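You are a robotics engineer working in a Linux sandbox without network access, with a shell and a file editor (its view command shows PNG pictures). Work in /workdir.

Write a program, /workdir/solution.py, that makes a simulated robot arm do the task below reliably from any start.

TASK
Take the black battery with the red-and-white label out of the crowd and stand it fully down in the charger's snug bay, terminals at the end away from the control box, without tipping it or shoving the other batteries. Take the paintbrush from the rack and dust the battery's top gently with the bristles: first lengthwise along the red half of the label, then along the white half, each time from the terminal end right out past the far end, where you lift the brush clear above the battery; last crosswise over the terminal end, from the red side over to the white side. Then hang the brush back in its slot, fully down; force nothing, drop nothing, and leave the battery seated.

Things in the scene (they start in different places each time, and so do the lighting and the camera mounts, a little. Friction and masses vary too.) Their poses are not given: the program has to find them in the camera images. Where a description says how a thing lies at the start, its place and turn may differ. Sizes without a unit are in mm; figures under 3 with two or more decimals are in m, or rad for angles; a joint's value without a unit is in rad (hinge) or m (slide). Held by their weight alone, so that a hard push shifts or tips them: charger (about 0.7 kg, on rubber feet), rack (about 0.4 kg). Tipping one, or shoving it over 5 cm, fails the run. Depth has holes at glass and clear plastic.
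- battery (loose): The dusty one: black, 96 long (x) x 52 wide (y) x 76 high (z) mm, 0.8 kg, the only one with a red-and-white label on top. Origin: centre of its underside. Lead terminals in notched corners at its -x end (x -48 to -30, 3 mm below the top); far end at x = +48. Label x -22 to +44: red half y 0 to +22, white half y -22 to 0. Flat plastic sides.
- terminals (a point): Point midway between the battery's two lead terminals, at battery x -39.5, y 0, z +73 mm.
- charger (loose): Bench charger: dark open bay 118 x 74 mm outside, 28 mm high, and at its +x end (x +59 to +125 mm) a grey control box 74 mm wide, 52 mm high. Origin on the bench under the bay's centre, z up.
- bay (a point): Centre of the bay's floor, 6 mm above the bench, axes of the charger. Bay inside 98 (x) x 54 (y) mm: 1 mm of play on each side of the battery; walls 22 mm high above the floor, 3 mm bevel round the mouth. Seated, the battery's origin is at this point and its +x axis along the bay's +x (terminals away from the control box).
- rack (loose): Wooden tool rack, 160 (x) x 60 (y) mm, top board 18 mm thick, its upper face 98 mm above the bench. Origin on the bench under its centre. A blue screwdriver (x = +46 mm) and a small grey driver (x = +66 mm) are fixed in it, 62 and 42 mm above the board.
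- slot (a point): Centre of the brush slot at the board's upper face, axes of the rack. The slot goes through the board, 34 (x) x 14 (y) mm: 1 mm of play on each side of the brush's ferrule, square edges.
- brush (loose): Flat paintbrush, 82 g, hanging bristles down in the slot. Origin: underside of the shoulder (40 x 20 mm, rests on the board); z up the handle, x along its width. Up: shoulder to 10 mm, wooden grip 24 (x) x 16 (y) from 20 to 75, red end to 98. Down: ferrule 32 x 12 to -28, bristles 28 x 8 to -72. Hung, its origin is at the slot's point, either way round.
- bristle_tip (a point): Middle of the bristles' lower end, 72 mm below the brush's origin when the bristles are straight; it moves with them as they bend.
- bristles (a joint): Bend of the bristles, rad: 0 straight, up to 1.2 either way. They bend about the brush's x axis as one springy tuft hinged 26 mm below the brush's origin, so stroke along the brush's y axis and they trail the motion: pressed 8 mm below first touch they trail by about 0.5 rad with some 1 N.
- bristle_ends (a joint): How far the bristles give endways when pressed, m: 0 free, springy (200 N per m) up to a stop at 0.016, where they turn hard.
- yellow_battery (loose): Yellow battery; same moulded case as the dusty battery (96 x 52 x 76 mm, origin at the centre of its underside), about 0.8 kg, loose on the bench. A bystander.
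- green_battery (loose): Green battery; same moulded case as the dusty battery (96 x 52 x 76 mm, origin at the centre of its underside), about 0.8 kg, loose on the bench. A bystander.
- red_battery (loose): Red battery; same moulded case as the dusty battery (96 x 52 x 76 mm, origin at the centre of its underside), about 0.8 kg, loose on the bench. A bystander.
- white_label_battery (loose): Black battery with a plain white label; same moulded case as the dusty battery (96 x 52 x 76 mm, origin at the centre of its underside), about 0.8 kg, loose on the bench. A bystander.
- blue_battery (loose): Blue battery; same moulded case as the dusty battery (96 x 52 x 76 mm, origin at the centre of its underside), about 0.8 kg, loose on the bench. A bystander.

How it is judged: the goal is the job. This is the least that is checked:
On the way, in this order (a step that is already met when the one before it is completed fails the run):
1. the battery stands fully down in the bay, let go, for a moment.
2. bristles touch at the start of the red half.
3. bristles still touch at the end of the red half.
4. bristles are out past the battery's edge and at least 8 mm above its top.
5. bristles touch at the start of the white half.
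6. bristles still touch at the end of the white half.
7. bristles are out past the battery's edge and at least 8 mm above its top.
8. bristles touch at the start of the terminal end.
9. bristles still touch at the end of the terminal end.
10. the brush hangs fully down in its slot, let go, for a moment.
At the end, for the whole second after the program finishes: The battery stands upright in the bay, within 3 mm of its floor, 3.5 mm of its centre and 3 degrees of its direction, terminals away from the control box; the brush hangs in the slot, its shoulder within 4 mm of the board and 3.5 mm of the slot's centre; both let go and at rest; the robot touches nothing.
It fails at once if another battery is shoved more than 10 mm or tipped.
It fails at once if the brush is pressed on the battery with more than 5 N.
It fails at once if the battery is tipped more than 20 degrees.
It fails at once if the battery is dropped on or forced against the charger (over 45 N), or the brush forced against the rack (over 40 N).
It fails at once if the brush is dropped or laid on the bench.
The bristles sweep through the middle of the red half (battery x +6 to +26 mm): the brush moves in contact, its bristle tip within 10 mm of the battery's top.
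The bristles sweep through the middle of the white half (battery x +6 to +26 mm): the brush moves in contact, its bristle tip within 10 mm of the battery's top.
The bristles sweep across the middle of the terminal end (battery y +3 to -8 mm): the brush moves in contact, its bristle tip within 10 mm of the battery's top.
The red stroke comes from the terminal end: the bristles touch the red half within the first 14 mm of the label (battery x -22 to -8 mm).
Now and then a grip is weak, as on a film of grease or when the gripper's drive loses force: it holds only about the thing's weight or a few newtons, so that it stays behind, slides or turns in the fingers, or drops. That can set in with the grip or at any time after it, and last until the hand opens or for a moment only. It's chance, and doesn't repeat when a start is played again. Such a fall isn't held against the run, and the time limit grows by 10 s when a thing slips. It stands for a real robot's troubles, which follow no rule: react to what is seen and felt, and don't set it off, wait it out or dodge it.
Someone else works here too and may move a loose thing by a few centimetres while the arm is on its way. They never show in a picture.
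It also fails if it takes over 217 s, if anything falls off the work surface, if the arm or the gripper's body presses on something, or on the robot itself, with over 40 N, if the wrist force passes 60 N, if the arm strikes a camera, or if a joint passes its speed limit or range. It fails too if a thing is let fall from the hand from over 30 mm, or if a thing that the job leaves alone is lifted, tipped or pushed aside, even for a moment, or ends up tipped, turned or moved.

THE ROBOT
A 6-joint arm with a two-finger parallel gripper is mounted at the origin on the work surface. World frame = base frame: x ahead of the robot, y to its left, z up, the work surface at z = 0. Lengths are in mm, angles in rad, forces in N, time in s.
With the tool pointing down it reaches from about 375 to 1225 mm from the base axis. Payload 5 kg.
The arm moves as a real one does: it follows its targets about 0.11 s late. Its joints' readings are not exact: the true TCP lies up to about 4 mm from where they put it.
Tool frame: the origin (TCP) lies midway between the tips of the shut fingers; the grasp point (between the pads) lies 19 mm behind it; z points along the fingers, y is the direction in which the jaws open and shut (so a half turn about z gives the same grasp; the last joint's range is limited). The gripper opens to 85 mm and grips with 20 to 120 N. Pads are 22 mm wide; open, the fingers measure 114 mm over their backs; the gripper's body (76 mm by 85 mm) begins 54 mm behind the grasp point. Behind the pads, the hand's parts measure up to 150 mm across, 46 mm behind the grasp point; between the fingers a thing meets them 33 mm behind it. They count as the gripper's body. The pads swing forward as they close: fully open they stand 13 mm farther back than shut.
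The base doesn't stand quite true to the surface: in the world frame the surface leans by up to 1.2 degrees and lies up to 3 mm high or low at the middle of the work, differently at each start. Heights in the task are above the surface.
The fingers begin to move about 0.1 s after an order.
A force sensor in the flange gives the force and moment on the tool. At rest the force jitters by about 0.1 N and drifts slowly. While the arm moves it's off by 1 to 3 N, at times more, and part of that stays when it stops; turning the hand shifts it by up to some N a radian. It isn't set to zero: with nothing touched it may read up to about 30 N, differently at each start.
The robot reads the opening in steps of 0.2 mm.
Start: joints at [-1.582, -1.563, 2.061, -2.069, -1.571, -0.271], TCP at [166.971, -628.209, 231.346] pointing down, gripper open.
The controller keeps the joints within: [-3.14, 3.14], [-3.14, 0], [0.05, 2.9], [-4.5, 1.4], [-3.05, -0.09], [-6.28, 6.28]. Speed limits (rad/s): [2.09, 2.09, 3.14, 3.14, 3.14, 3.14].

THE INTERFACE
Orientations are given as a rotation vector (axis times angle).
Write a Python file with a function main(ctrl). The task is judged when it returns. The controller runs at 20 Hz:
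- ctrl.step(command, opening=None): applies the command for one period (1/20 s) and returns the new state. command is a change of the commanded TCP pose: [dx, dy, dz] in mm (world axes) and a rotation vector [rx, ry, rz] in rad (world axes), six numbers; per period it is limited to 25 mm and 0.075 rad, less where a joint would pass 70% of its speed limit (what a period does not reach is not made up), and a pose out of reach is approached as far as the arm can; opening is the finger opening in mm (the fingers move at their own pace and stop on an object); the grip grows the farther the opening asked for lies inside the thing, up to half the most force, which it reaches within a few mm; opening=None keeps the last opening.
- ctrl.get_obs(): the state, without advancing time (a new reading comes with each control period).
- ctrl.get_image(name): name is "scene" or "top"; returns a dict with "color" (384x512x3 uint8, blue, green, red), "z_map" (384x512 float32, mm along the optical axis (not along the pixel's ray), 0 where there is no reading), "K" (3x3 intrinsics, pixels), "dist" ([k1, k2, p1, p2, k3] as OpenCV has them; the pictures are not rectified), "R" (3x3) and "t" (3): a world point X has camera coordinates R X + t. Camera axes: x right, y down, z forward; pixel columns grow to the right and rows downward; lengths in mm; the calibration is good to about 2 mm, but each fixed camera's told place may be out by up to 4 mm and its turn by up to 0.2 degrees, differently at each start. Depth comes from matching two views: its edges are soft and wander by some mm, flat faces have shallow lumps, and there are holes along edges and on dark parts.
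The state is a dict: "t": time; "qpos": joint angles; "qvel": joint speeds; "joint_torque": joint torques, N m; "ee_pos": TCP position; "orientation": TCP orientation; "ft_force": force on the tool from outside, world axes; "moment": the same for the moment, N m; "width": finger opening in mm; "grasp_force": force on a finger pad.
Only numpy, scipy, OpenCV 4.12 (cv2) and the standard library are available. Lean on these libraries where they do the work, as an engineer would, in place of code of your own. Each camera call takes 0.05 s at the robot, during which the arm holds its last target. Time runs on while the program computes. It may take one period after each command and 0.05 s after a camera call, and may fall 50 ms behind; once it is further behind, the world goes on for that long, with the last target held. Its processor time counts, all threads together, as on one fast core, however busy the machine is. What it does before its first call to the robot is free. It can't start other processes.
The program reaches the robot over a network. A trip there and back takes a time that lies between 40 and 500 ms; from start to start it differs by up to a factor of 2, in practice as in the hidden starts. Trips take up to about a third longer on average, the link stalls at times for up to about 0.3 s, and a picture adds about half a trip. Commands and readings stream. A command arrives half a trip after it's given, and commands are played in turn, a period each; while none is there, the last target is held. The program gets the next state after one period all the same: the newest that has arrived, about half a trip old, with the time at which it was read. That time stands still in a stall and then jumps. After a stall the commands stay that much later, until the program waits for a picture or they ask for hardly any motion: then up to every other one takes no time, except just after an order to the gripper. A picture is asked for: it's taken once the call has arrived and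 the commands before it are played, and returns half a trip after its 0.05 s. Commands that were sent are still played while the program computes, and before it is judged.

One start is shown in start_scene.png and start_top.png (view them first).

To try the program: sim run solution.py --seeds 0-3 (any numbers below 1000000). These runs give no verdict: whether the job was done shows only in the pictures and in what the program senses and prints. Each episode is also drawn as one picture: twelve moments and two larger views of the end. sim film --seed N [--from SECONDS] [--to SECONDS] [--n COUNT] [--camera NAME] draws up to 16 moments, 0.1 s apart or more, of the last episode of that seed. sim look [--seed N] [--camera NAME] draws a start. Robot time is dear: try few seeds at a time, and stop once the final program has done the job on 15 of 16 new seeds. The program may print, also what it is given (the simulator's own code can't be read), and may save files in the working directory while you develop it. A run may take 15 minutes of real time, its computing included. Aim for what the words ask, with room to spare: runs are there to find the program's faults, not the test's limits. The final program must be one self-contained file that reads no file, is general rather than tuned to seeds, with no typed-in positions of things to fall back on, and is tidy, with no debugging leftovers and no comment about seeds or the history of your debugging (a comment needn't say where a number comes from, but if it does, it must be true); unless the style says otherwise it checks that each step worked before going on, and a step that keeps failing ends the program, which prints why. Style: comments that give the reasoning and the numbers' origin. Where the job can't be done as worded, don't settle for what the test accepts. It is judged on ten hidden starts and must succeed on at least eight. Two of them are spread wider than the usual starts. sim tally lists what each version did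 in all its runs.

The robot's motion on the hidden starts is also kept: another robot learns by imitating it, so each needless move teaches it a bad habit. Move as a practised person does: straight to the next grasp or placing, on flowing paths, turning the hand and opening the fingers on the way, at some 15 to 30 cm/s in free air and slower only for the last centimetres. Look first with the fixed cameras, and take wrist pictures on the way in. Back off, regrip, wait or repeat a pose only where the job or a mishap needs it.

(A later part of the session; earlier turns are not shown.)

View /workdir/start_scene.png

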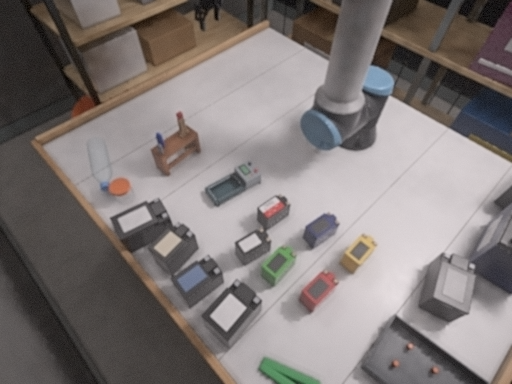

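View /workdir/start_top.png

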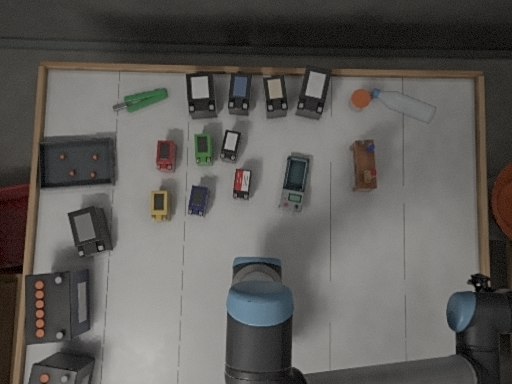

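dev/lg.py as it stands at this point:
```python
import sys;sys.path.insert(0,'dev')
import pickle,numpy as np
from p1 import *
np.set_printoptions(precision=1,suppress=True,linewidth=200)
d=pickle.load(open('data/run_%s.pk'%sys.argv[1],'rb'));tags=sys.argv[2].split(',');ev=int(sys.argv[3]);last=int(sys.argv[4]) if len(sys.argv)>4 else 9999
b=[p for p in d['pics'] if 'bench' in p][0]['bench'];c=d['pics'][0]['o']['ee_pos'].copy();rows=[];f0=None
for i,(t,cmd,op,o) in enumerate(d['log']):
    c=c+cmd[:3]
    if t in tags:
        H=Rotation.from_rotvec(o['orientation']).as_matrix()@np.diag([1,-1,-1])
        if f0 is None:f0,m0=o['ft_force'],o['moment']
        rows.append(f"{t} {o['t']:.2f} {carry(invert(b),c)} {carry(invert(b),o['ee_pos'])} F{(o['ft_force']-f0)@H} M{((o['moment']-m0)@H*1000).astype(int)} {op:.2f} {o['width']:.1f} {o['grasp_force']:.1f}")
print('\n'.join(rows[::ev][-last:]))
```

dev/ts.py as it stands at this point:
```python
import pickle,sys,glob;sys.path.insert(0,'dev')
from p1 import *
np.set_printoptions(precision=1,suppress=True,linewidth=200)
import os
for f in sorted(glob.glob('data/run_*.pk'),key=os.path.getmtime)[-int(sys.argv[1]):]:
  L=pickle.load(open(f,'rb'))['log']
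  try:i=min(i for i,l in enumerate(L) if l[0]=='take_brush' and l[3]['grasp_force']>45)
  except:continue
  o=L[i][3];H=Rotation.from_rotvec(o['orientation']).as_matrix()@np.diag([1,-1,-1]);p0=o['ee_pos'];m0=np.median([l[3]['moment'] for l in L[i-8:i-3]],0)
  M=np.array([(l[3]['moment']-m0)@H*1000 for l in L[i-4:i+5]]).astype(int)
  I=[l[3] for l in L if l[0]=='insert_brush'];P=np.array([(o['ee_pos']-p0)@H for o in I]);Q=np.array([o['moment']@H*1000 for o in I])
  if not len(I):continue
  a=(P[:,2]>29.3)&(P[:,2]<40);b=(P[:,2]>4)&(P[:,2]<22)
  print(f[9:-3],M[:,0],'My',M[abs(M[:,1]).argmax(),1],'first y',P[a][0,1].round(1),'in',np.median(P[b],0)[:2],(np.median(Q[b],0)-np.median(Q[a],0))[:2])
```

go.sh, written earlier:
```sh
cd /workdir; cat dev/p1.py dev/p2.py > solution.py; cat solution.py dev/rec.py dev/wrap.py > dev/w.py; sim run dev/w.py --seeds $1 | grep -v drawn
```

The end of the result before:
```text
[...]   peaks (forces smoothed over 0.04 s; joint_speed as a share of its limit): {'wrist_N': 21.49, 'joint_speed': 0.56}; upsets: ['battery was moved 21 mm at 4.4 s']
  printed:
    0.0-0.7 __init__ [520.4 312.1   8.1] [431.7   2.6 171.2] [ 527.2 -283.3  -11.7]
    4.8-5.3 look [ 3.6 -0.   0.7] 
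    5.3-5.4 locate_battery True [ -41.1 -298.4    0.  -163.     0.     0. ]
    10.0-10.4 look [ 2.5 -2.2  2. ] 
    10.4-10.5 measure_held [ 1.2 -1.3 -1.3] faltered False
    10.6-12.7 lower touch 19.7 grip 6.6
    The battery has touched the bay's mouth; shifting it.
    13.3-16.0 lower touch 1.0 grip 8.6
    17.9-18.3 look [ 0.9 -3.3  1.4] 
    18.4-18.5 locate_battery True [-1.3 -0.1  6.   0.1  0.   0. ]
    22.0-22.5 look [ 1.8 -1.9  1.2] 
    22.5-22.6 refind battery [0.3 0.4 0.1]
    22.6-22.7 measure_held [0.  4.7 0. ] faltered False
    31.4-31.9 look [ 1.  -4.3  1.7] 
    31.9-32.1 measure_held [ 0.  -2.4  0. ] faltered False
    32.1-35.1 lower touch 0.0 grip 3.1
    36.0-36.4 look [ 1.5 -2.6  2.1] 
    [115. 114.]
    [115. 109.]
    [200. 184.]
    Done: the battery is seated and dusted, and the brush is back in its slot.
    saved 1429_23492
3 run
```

```bash
cd /workdir; md5sum solution.py; awk 'length>100{print NR": "$0}' solution.py; sim run solution.py --seeds 300-303 | grep -v drawn; sim run solution.py --seeds 304-307 | grep -v drawn
```

```text
1b9c4f050b41630c03af70b407f72a23  solution.py
seed 300: ran (43.69 s, 1.23 s of it while the program computed)
  peaks (forces smoothed over 0.04 s; joint_speed as a share of its limit): {'wrist_N': 22.38, 'joint_speed': 0.59}; upsets: ['battery was moved 15 mm at 4.9 s']
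  printed:
    The battery has touched the bay's mouth; shifting it.
    The battery has touched the bay's mouth; shifting it.
    The battery has touched the bay's mouth; shifting it.
    Done: the battery is seated and dusted, and the brush is back in its slot.
seed 301: ran (35.73 s, 1.44 s of it while the program computed)
  peaks (forces smoothed over 0.04 s; joint_speed as a share of its limit): {'wrist_N': 22.6, 'joint_speed': 0.53}; upsets: ['battery was moved 23 mm at 3.8 s']
  printed:
    Done: the battery is seated and dusted, and the brush is back in its slot.
seed 302: ran (61.31 s, 1.12 s of it while the program computed)
  peaks (forces smoothed over 0.04 s; joint_speed as a share of its limit): {'wrist_N': 18.89, 'joint_speed': 0.48}; upsets: ['battery was moved 35 mm at 3.4 s']
  printed:
    Done: the battery is seated and dusted, and the brush is back in its slot.
seed 303: ran (35.57 s, 1.05 s of it while the program computed)
  peaks (forces smoothed over 0.04 s; joint_speed as a share of its limit): {'wrist_N': 19.43, 'joint_speed': 0.46}
  printed:
    Stopped: the brush does not go into its slot.
4 run
seed 304: ran (41.25 s, 1.25 s of it while the program computed)
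  peaks (forces smoothed over 0.04 s; joint_speed as a share of its limit): {'wrist_N': 16.33, 'joint_speed': 0.56}
  printed:
    The ferrule has touched the slot's edge; shifting it.
    The ferrule has touched the slot's edge; shifting it.
    Done: the battery is seated and dusted, and the brush is back in its slot.
seed 305: ran (43.39 s, 1.4 s of it while the program computed)
  peaks (forces smoothed over 0.04 s; joint_speed as a share of its limit): {'wrist_N': 30.23, 'joint_speed': 0.54}; upsets: ['battery was moved 32 mm at 3.6 s']
  printed:
    The battery has slipped; taking it anew.
    Done: the battery is seated and dusted, and the brush is back in its slot.
seed 306: ran (56.94 s, 1.77 s of it while the program computed)
  peaks (forces smoothed over 0.04 s; joint_speed as a share of its limit): {'wrist_N': 20.95, 'joint_speed': 0.41}; upsets: ['battery was moved 31 mm at 4.2 s']
  printed:
    The battery has touched the bay's mouth; shifting it.
    The brush has slipped; taking it anew.
    The ferrule has touched the slot's edge; shifting it.
    The ferrule has touched the slot's edge; shifting it.
    The ferrule has touched the slot's edge; shifting it.
    The ferrule has touched the slot's edge; shifting it.
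    The ferrule has touched the slot's edge; shifting it.
    The ferrule has touched the slot's edge; shifting it.
    The ferrule has touched the slot's edge; shifting it.
    The ferrule has touched the slot's edge; shifting it.
    The ferrule has touched the slot's edge; shifting it.
    Done: the battery is seated and dusted, and the brush is back in its slot.
seed 307: ran (38.88 s, 1.33 s of it while the program computed)
  peaks (forces smoothed over 0.04 s; joint_speed as a share of its limit): {'wrist_N': 27.17, 'joint_speed': 0.45}
  printed:
    The battery has touched the bay's mouth; shifting it.
    Done: the battery is seated and dusted, and the brush is back in its slot.
4 run
```

```bash
cd /workdir; ls -t pics/film*_30[236].png; sim film --seed 303 --from 29 --to 35.5 --n 8;  sim film --seed 302 --from 26 --to 61 --n 16; sh dev/go.sh 300,302,303,304
```

```text
pics/film_87_306.png
pics/film_83_303.png
pics/film_83_302.png
picture: /workdir/pics/part_4_303.png
picture: /workdir/pics/part_5_302.png
seed 300: ran (37.62 s, 1.53 s of it while the program computed)
  peaks (forces smoothed over 0.04 s; joint_speed as a share of its limit): {'wrist_N': 18.13, 'joint_speed': 0.59}; upsets: ['battery was moved 15 mm at 5.2 s']
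  printed:
    0.0-1.2 __init__ [472.1 387.7  -2.4] [ 546.4 -181.9  172.8] [ 504.1 -352.1    5.3]
    5.6-6.3 look [ 1.8 -0.3  0.2] 
    6.3-6.3 locate_battery True [ 158.3 -547.5    0.  -175.1    0.     0. ]
    10.8-11.4 look [-0.8 -3.7 -0.7] 
    11.4-11.5 measure_held [ 0.9 -1.5 -0.8] faltered False
    11.5-15.4 lower touch 0.8 grip 8.0
    17.1-17.7 look [-2.2 -2.2  0.8] 
    17.8-17.9 locate_battery True [0.6 0.6 6.  0.4 0.  0. ]
    21.4-21.9 look [-0.7 -2.4  0.4] 
    21.9-21.9 refind battery [ 0.1  0.1 -0. ]
    21.9-22.1 measure_held [0. 2. 0.] faltered False
    30.5-31.1 look [-2.6 -3.1  0.2] 
    31.2-31.3 measure_held [ 0. -0.  0.] faltered False
    31.3-34.6 lower touch -0.1 grip 3.0
    35.5-36.1 look [-2.2 -2.3  0.8] 
    [120. 116.]
    [126. 117.]
    [200. 184.]
    Done: the battery is seated and dusted, and the brush is back in its slot.
    saved 2054_23747
seed 302: ran (62.66 s, 1.32 s of it while the program computed)
  peaks (forces smoothed over 0.04 s; joint_speed as a share of its limit): {'wrist_N': 18.74, 'joint_speed': 0.48}; upsets: ['battery was moved 35 mm at 3.4 s']
  printed:
    0.0-0.9 __init__ [456.7  39.9   4.6] [ 641.4 -172.2 -178.5] [ 448.6 -382.6    5.7]
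    4.0-4.6 look [ 2.8 -3.   0.1] 
    4.6-4.6 locate_battery True [ 211.  -230.2    0.  -176.     0.     0. ]
    9.2-9.7 look [ 2.3 -3.1  1.2] 
    9.7-9.7 measure_held [-0.   0.8  0.1] faltered False
    9.8-37.1 lower touch 0.4 grip 21.3
    39.2-39.7 look [ 2.  -2.4  0.9] 
    39.8-39.9 locate_battery True [-0.2  0.4  6.  -1.1  0.   0. ]
    45.9-46.4 look [ 2.2 -2.3  0.9] 
    46.4-46.5 refind battery [-0.1 -0.  -0.1]
    46.5-46.6 measure_held [0.  3.6 0. ] faltered False
    55.6-56.2 look [ 1.7 -2.5  0.8] 
    56.3-56.4 measure_held [ 0. -1.  0.] faltered False
    56.4-59.7 lower touch -0.1 grip 3.5
    60.6-61.1 look [ 2.2 -2.3  1. ] 
    [130. 121.]
    [121. 122.]
    [170. 141.]
    Done: the battery is seated and dusted, and the brush is back in its slot.
    saved 21283_23774
seed 303: ran (47.69 s, 1.27 s of it while the program computed)
  peaks (forces smoothed over 0.04 s; joint_speed as a share of its limit): {'wrist_N': 20.98, 'joint_speed': 0.46}
  printed:
    0.0-0.7 __init__ [513.9 205.2  -6.8] [ 424.1 -139.8  173.3] [ 420.4 -447.3   10.2]
    4.4-4.8 look [ 2.1  2.1 -2. ] 
    4.8-4.9 locate_battery True [ -48.8 -353.1    0.   179.7    0.     0. ]
    9.4-9.9 look [ 1.2 -1.4 -2.2] 
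    9.9-9.9 measure_held [ 0.6 -0.9 -0.4] faltered False
    10.0-12.2 lower touch 19.1 grip 7.8
    12.7-14.4 lower touch -0.1 grip 8.6
    16.5-16.9 look [ 0.1 -2.3 -3.4] 
    17.0-17.1 locate_battery True [0.6 0.9 6.  0.2 0.  0. ]
    18.6-20.8 move INTERRUPTED at [ 464.  -158.7  228. ] w 14.4 f 65.6
    22.4-22.8 look [ 0.3 -1.7 -2.7] 
    22.8-22.9 measure_held [ 0.  -2.2  0. ] faltered True
    22.9-27.2 lower touch 2.5 grip 3.2
    28.1-28.5 look [ 0.1 -2.4 -3.6] 
    [0 0]
    28.5-28.5 stroke_felt red half NOT FELT
    The brush has slipped; taking it anew.
    28.5-28.6 refind rack [ 0.2 -1.   0.4]
    31.9-32.4 look [ 2.5  0.6 -0.8] 
    32.4-32.4 refind battery [ 0. -0.  0.]
    32.4-32.5 measure_held [ 0.  -0.1  0. ] faltered False
    41.4-41.8 look [ 0.3 -2.3 -3.1] 
    41.9-41.9 measure_held [ 0.  -0.3  0. ] faltered False
    41.9-45.0 lower touch -0.1 grip 9.3
    45.8-46.3 look [ 0.1 -2.5 -3.5] 
    [174. 161.]
    [167. 166.]
    [228. 210.]
    46.3-46.3 refind rack [ 0.1 -1.4  0.4]
    Done: the battery is seated and dusted, and the brush is back in its slot.
    saved 33757_23766
seed 304: ran (41.34 s, 1.26 s of it while the program computed)
  peaks (forces smoothed over 0.04 s; joint_speed as a share of its limit): {'wrist_N': 15.94, 'joint_speed': 0.56}
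  printed:
    0.0-0.9 __init__ [441.1 193.9   4.4] [ 582.5  -13.7 -176.5] [ 417.6 -205.5  -13.7]
    4.7-5.3 look [ 0.4  3.1 -2.1] 
    5.3-5.3 locate_battery True [ 128.5 -215.8    0.  -179.3    0.     0. ]
    10.2-10.8 look [-0.3  0.5 -0.5] 
    10.8-10.9 measure_held [ 1.9 -0.6 -0.2] faltered False
    11.0-14.8 lower touch 0.7 grip 8.5
    16.8-17.3 look [-1.8  1.7 -0.2] 
    17.4-17.4 locate_battery True [ 0.3  0.2  6.  -0.   0.   0. ]
    21.0-21.5 look [-0.3  1.3 -0.4] 
    21.5-21.6 refind battery [-0.   0.1  0.1]
    21.6-21.7 measure_held [0.  2.2 0. ] faltered False
    30.4-31.0 look [-1.9  1.9  0.1] 
    31.1-31.2 measure_held [0.  2.2 0. ] faltered False
    31.2-32.5 lower touch 27.9 grip 3.0
    The ferrule has touched the slot's edge; shifting it.
    33.2-34.2 lower touch 27.9 grip 3.3
    The ferrule has touched the slot's edge; shifting it.
    34.9-38.4 lower touch -0.3 grip 2.9
    39.3-39.8 look [-1.4  2.3  0.1] 
    [134. 134.]
    [134. 134.]
    [197. 185.]
    Done: the battery is seated and dusted, and the brush is back in its slot.
    saved 758_23753
4 run
```

```bash
cd /workdir; python3 dev/lg.py 21283_23774 insert_battery 6 | head -50; echo; python3 dev/lg.py 33757_23766 insert_brush 3 | tail -24; python3 dev/ts.py 12 2>/dev/null;python3 dev/lg.py 33757_23766 sweep 1 | sed -n 30,44p
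```

View /workdir/pics/film_83_303.png

```text
insert_battery 9.88 [ 644.3 -175.2  133.6] [ 643.7 -174.9  133.4] F[0. 0. 0.] M[0 0 0] 51.90 51.5 63.9
insert_battery 10.18 [ 643.9 -175.3   94. ] [ 643.8 -175.   132.7] F[-0.1  0.2  0.3] M[ 8 41 -5] 51.90 51.5 63.8
insert_battery 10.50 [ 643.9 -175.3   72.6] [ 643.4 -175.    95.7] F[ 0.3 -0.1  0.3] M[ -9  42 -11] 51.90 51.9 20.6
insert_battery 10.80 [ 643.9 -175.3   70.2] [ 643.2 -174.9   73. ] F[ 0.   0.1 -0.1] M[-1 36 -8] 51.90 51.9 20.6
insert_battery 11.10 [ 643.9 -175.3   70.2] [ 643.3 -175.    69.6] F[0.7 0.6 0.9] M[-16  30 -23] 51.90 51.9 20.6
insert_battery 11.38 [ 643.9 -175.3   70.2] [ 643.3 -175.    69.6] F[0.6 0.9 0.6] M[-23  19 -21] 51.90 51.9 20.6
insert_battery 11.70 [ 643.9 -175.3   70.2] [ 643.3 -175.    69.6] F[0.5 0.8 0.8] M[-10  24 -12] 51.90 51.9 20.6
insert_battery 12.00 [ 643.9 -175.3   70.2] [ 643.3 -175.    69.6] F[0.6 0.9 0.9] M[-15  26 -16] 51.90 51.9 20.6
insert_battery 12.30 [ 643.9 -175.3   69.9] [ 643.3 -175.    69.6] F[0.5 0.8 0.8] M[-17  32 -13] 51.90 51.9 20.6
insert_battery 12.60 [ 643.9 -175.3   69.9] [ 643.3 -175.    69.3] F[0.5 0.7 0.7] M[-17  23 -14] 51.90 51.9 20.6
insert_battery 12.89 [ 643.9 -175.3   69.9] [ 643.3 -175.    69.3] F[0.5 0.7 0.9] M[-15  25 -15] 51.90 51.9 20.6
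insert_battery 13.19 [ 643.9 -175.3   69.9] [ 643.3 -175.    69.3] F[0.5 0.5 0.9] M[-10  34 -13] 51.90 51.9 20.6
insert_battery 13.47 [ 643.9 -175.3   69.9] [ 643.3 -175.    69.3] F[0.5 0.7 0.8] M[-15  28  -8] 51.90 51.9 20.6
insert_battery 13.80 [ 643.9 -175.3   69.6] [ 643.3 -175.    69.3] F[0.5 0.5 0.9] M[-11  32  -8] 51.90 51.9 20.6
insert_battery 14.09 [ 643.9 -175.3   69.6] [ 643.3 -175.    69. ] F[0.5 0.3 0.8] M[ -4  25 -13] 51.90 51.9 20.6
insert_battery 14.39 [ 643.9 -175.3   69.6] [ 643.3 -175.    69. ] F[0.6 0.5 0.9] M[-10  27 -17] 51.90 51.9 20.6
insert_battery 14.68 [ 643.9 -175.3   69.6] [ 643.3 -175.    69. ] F[0.5 0.5 0.8] M[ -6  30 -13] 51.90 51.9 20.6
insert_battery 15.00 [ 643.9 -175.3   69.6] [ 643.3 -175.    69. ] F[0.6 0.3 0.9] M[-3 35 -6] 51.90 51.9 20.6
insert_battery 15.28 [ 643.9 -175.3   69.3] [ 643.3 -175.    69. ] F[0.5 0.6 0.9] M[-13  22 -16] 51.90 51.9 20.6
insert_battery 15.59 [ 643.9 -175.3   69.3] [ 643.3 -175.    68.8] F[0.3 0.7 0.6] M[-11  23 -11] 51.90 51.9 20.6
insert_battery 15.90 [ 643.9 -175.3   69.3] [ 643.3 -175.    68.7] F[0.3 0.4 0.9] M[-10  25 -15] 51.90 51.9 20.6
insert_battery 16.20 [ 643.9 -175.3   69.3] [ 643.3 -175.    68.7] F[0.3 0.5 0.7] M[ -8  25 -17] 51.90 51.9 20.6
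insert_battery 16.49 [ 643.9 -175.3   69.3] [ 643.3 -175.    68.7] F[0.3 0.5 0.8] M[ -7  20 -13] 51.90 51.9 20.6
insert_battery 16.77 [ 643.9 -175.3   69.3] [ 643.3 -175.    68.7] F[0.3 0.7 0.7] M[-14  25 -13] 51.90 51.9 20.6
insert_battery 17.09 [ 643.9 -175.3   69. ] [ 643.3 -175.    68.6] F[0.2 0.6 0.9] M[-12  27 -14] 51.90 51.9 20.6
insert_battery 17.39 [ 643.9 -175.3   69. ] [ 643.3 -175.    68.4] F[0.1 0.2 0.8] M[-3 24 -3] 51.90 51.9 20.6
insert_battery 17.67 [ 643.9 -175.3   69. ] [ 643.3 -175.    68.4] F[0.3 0.2 0.7] M[ -4  13 -14] 51.90 51.9 20.6
insert_battery 17.98 [ 643.9 -175.3   69. ] [ 643.3 -175.    68.4] F[0.3 0.3 0.8] M[ -4  23 -10] 51.90 51.9 20.6
insert_battery 18.27 [ 643.9 -175.3   69. ] [ 643.3 -175.    68.4] F[0.3 0.4 0.9] M[ -8  22 -13] 51.90 51.9 20.6
insert_battery 18.60 [ 643.9 -175.3   68.7] [ 643.3 -175.    68.4] F[0.3 0.2 1. ] M[ -5  24 -10] 51.90 51.9 20.6
insert_battery 18.90 [ 643.9 -175.3   68.7] [ 643.3 -175.    68.1] F[0.4 0.2 1.1] M[  0  16 -12] 51.90 51.9 20.6
insert_battery 19.20 [ 643.9 -175.3   68.7] [ 643.3 -175.    68.1] F[0.2 0.4 0.9] M[-13  23  -8] 51.90 51.9 20.6
insert_battery 19.49 [ 643.9 -175.3   68.7] [ 643.3 -175.    68.1] F[0.3 0.4 1.1] M[-10  21 -12] 51.90 51.9 20.6
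insert_battery 19.79 [ 643.9 -175.3   68.7] [ 643.3 -175.    68.1] F[0.4 0.3 1. ] M[  2  25 -15] 51.90 51.9 20.6
insert_battery 20.09 [ 643.9 -175.3   68.4] [ 643.3 -175.    68.1] F[0.4 0.2 0.9] M[ -2  22 -14] 51.90 51.9 20.6
insert_battery 20.40 [ 643.9 -175.3   68.4] [ 643.3 -175.    67.8] F[0.6 0.4 0.9] M[-15  30 -15] 51.90 51.9 20.6
insert_battery 20.70 [ 643.9 -175.3   68.4] [ 643.3 -175.    67.8] F[0.6 0.3 0.9] M[-12  29  -8] 51.90 51.9 20.6
insert_battery 20.98 [ 643.9 -175.3   68.4] [ 643.3 -175.    67.8] F[0.5 0.2 1.1] M[ -8  35 -11] 51.90 51.9 20.6
insert_battery 21.29 [ 643.9 -175.3   68.4] [ 643.3 -175.    67.8] F[0.7 0.5 1. ] M[-10  33 -15] 51.90 51.9 20.6
insert_battery 21.49 [ 643.9 -175.3   68.1] [ 643.3 -175.    67.8] F[0.7 0.2 1.1] M[  0  28 -17] 51.90 51.9 20.6
insert_battery 21.88 [ 643.9 -175.3   68.1] [ 643.3 -175.    67.8] F[0.6 0.4 1.2] M[ -7  28 -15] 51.90 51.9 20.6
insert_battery 22.20 [ 643.9 -175.3   68.1] [ 643.3 -175.    67.5] F[0.7 0.1 1.1] M[ 2 33 -7] 51.90 51.9 20.6
insert_battery 22.50 [ 643.9 -175.3   68.1] [ 643.3 -175.    67.5] F[0.8 0.3 1. ] M[ -5  36 -12] 51.90 51.9 20.6
insert_battery 22.80 [ 643.9 -175.3   68.1] [ 643.3 -175.    67.5] F[0.7 0.2 1.1] M[-7 27 -9] 51.90 51.9 20.6
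insert_battery 23.10 [ 643.9 -175.3   67.8] [ 643.3 -175.    67.5] F[0.8 0.3 1.1] M[ -2  33 -10] 51.90 51.9 20.6
insert_battery 23.40 [ 643.9 -175.3   67.8] [ 643.3 -175.    67.2] F[0.9 0.1 1.1] M[ -8  20 -15] 51.90 51.9 20.6
insert_battery 23.69 [ 643.9 -175.3   67.8] [ 643.3 -175.    67.2] F[ 0.6 -0.2  1. ] M[-8 30  0] 51.90 51.9 20.6
insert_battery 24.00 [ 643.9 -175.3   67.8] [ 643.3 -175.    67.2] F[0.7 0.  1. ] M[  1  28 -12] 51.90 51.9 20.6
insert_battery 24.28 [ 643.9 -175.3   67.8] [ 643.3 -175.    67.2] F[ 1.  -0.   1.1] M[ 0 32 -6] 51.90 51.9 20.6
insert_battery 24.60 [ 643.9 -175.3   67.5] [ 643.3 -175.    67.2] F[ 0.9 -0.   0.8] M[ -6  38 -10] 51.90 51.9 20.6

insert_brush 27.02 [ 379.  -456.2  153. ] [ 379.  -456.1  158.1] F[ 0.5 -0.4  0.5] M[ -2 -54   4] 15.92 16.0 2.1
insert_brush 27.18 [ 379.  -456.2  152. ] [ 379.1 -456.3  154.5] F[-1.1 -0.8  7.3] M[-380  369   -6] 15.92 16.0 3.2
insert_brush 27.32 [ 379.  -456.2  152. ] [ 379.2 -456.6  153.3] F[ 0.  -2.2 10.9] M[-813    5   -8] 36.00 16.0 5.1
insert_brush 42.09 [ 379.7 -459.3  232.6] [ 379.6 -459.3  239.9] F[-0.1 -0.1 -0.1] M[10 -2  2] 15.94 14.7 59.7
insert_brush 42.25 [ 379.7 -459.3  208.5] [ 379.7 -459.4  238.1] F[0.1 0.5 1.1] M[2 2 0] 15.94 16.0 9.2
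insert_brush 42.40 [ 379.7 -459.3  191.5] [ 379.8 -459.6  222.4] F[ 0.5 -0.2 -0.3] M[6 8 9] 15.94 16.0 9.0
insert_brush 42.55 [ 379.7 -459.3  184.4] [ 379.6 -459.2  200.4] F[ 0.2  0.7 -0.1] M[-6  6  3] 15.95 16.0 8.9
insert_brush 42.70 [ 379.7 -459.3  181.5] [ 379.6 -459.1  188.5] F[ 0.2  0.2 -0.4] M[ 5 11 -2] 15.96 16.0 8.7
insert_brush 42.84 [ 379.7 -459.3  180.5] [ 379.6 -459.2  183.3] F[ 0.2  0.5 -0. ] M[ 3 21 -7] 15.97 16.0 8.6
insert_brush 43.00 [ 379.7 -459.3  179.6] [ 379.6 -459.2  181.1] F[ 0.4 -0.1 -0. ] M[1 6 4] 15.97 16.0 8.4
insert_brush 43.15 [ 379.7 -459.3  179. ] [ 379.6 -459.2  180.2] F[ 0.3 -0.  -0.2] M[11 -2 -2] 15.98 16.0 8.3
insert_brush 43.28 [ 379.7 -459.3  178.1] [ 379.6 -459.2  179.4] F[ 0.3  0.6 -0.5] M[  3 -11 -14] 15.99 16.0 8.1
insert_brush 43.44 [ 379.7 -459.3  177.5] [ 379.6 -459.3  178.7] F[0.5 0.  0. ] M[  9 -12   2] 15.99 16.0 8.0
insert_brush 43.60 [ 379.7 -459.3  175.6] [ 379.6 -459.2  177.8] F[ 0.  -0.   0.1] M[ 3  3 -3] 16.00 16.0 7.9
insert_brush 43.73 [ 379.7 -459.3  171.4] [ 379.7 -459.3  177.2] F[ 0.3  0.2 -0.1] M[10  2  0] 16.00 16.0 7.8
insert_brush 43.89 [ 379.7 -459.3  166.9] [ 379.7 -459.3  174.5] F[ 0.2  0.  -0. ] M[-1  0 -2] 16.00 16.0 7.7
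insert_brush 44.04 [ 379.7 -459.3  162.4] [ 379.7 -459.3  170.2] F[ 0.7 -0.  -0.1] M[ 3 -1 -3] 16.00 16.0 7.7
insert_brush 44.19 [ 379.7 -459.3  157.9] [ 379.6 -459.3  165.7] F[ 0.7 -0.2  0.3] M[-16  12  -3] 16.00 16.0 7.8
insert_brush 44.34 [ 379.7 -459.3  154.1] [ 379.6 -459.2  161.2] F[ 0.2 -0.   0.1] M[-96   8  -3] 16.00 16.0 8.1
insert_brush 44.49 [ 379.7 -459.3  152.6] [ 379.6 -459.2  156.8] F[0.1 0.1 0.1] M[-170    3   -6] 16.00 16.0 8.3
insert_brush 44.63 [ 379.7 -459.3  152. ] [ 379.6 -459.2  153.7] F[ 0.7 -0.5 -0.2] M[-200   -2    2] 16.00 16.0 8.4
insert_brush 44.79 [ 379.7 -459.3  151.4] [ 379.6 -459.2  152.3] F[ 0.1 -1.1 -0.2] M[-269    0    2] 16.00 16.0 8.6
insert_brush 44.95 [ 379.7 -459.3  150.5] [ 379.7 -459.3  151.9] F[ 0.4 -2.1  4.9] M[-587 -108    0] 16.00 16.0 9.3
insert_brush 45.09 [ 379.7 -459.3  150.5] [ 379.8 -459.7  151.7] F[ 1.9 -4.2 14.8] M[-1258  -523    10] 36.00 16.0 10.2
52635_22949 [  0   2   6   3 229  -2 -14 -16  38] My 143 first y -0.1 in [0.1 0.8] [-95.4  -6.4]
34087_23083 [   0    0   -3 -141  216   15    0    6    4] My 273 first y 0.7 in [0.1 0.8] [-1.7 -2.8]
52635_23171 [   0   -5    0   -4 -192  -31  -25  -35  -32] My 63 first y -1.2 in [ 0.1 -1.1] [ 9.3 -0.7]
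34087_23229 [   2   -1    0    5 -600  -14  -28  -22  -20] My -433 first y -1.0 in [ 0.1 -0.9] [-1.   0.7]
24915_23489 [   1    5    3 -175  -54  -43  -45  -48  -33] My 39 first y -1.1 in [ 0.1 -1. ] [2.9 1.2]
1429_23492 [  0   9   4 761  95  88  87  82 112] My -91 first y 0.7 in [0.1 0.8] [0.5 3.5]
36652_23496 [  -1   -5    1    0 -935    4  -17  -13  -17] My -95 first y -1.1 in [ 0.  -0.9] [-0.1 -2.5]
2054_23747 [-4 -5 -5 -2  1 86 96 99 99] My 38 first y -0.4 in [ 0.1 -0.3] [-1.4  1.6]
758_23753 [ -3   3  -4   8 153  -5  -9  -9  -9] My 113 first y 0.8 in [ 0.1 -0.5] [4.2 6.1]
33757_23766 [  -2   15    7 -388   50    8    8    8  -11] My -39 first y -1.1 in [ 0. -1.] [ -2.5 -88.2]
21283_23774 [  1 -12  -7 -10   1  51  39  40  39] My 44 first y -0.4 in [ 0.1 -0.3] [-5.1 -1.7]
sweep 20.08 [ 443.2 -231.9  232.3] [ 415.2 -331.4  238.1] F[-1.2  3.7 -1.3] M[-100   23   40] 10.00 14.7 60.7
sweep 20.12 [ 447.  -218.5  231.5] [ 417.7 -322.5  237.6] F[ 0.2  2.3 -2.5] M[-111    6   69] 10.00 14.7 60.7
sweep 20.18 [ 450.8 -205.2  230.8] [ 422.8 -304.5  236.6] F[-1.   2.6 -2.6] M[-120   20   49] 10.00 14.7 60.7
sweep 20.23 [ 454.4 -192.5  230. ] [ 426.  -293.3  235.9] F[-1.4  3.4 -3.6] M[-108   30   28] 10.00 14.7 60.7
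sweep 20.27 [ 457.6 -181.2  229.3] [ 429.8 -279.9  235.1] F[-1.6  2.6 -0.7] M[-126   48   37] 10.00 14.7 60.8
sweep 20.33 [ 460.2 -172.   228.8] [ 434.3 -264.2  234.2] F[-0.1  3.  -2.7] M[-134   36   26] 10.00 14.7 60.8
sweep 20.38 [ 462.1 -165.5  228.4] [ 437.5 -253.1  233.6] F[ 0.5  5.3 -2.2] M[-128   61    4] 10.00 14.7 60.8
sweep 20.42 [ 463.2 -161.4  228.2] [ 440.7 -241.8  232.9] F[ 0.3  4.5 -1.7] M[-139   60   -1] 10.00 14.7 60.8
sweep 20.48 [ 463.8 -159.4  228.1] [ 445.7 -223.9  231.8] F[-0.6  5.3 -3.7] M[698 130  -7] 10.00 14.7 58.8
sweep 20.53 [ 464.  -158.8  228. ] [ 449.5 -210.7  231. ] F[-0.6  4.6 -0.9] M[-156  126  -21] 10.00 14.7 59.6
sweep 20.58 [ 464.  -158.7  228. ] [ 453.  -198.1  230.3] F[-1.5  3.6 -1.8] M[-148  192  -38] 10.00 15.8 12.2
sweep 20.62 [ 464.  -158.7  228. ] [ 455.7 -188.4  229.7] F[-0.4  3.3 -1.1] M[-161  250  -41] 10.00 15.8 8.3
sweep 20.68 [ 464.  -158.7  228. ] [ 458.9 -176.9  229. ] F[-1.   5.5 -2.4] M[-141  486  -68] 10.00 14.7 47.9
sweep 20.73 [ 464.  -158.7  228. ] [ 460.6 -170.6  228.6] F[-0.4  3.6 -2.6] M[-159  320  -55] 10.00 14.4 65.6
sweep 20.78 [ 464.  -158.7  228. ] [ 462.3 -164.4  228.3] F[-0.5  4.  -1.2] M[-145  326  -67] 10.00 14.4 65.6
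```

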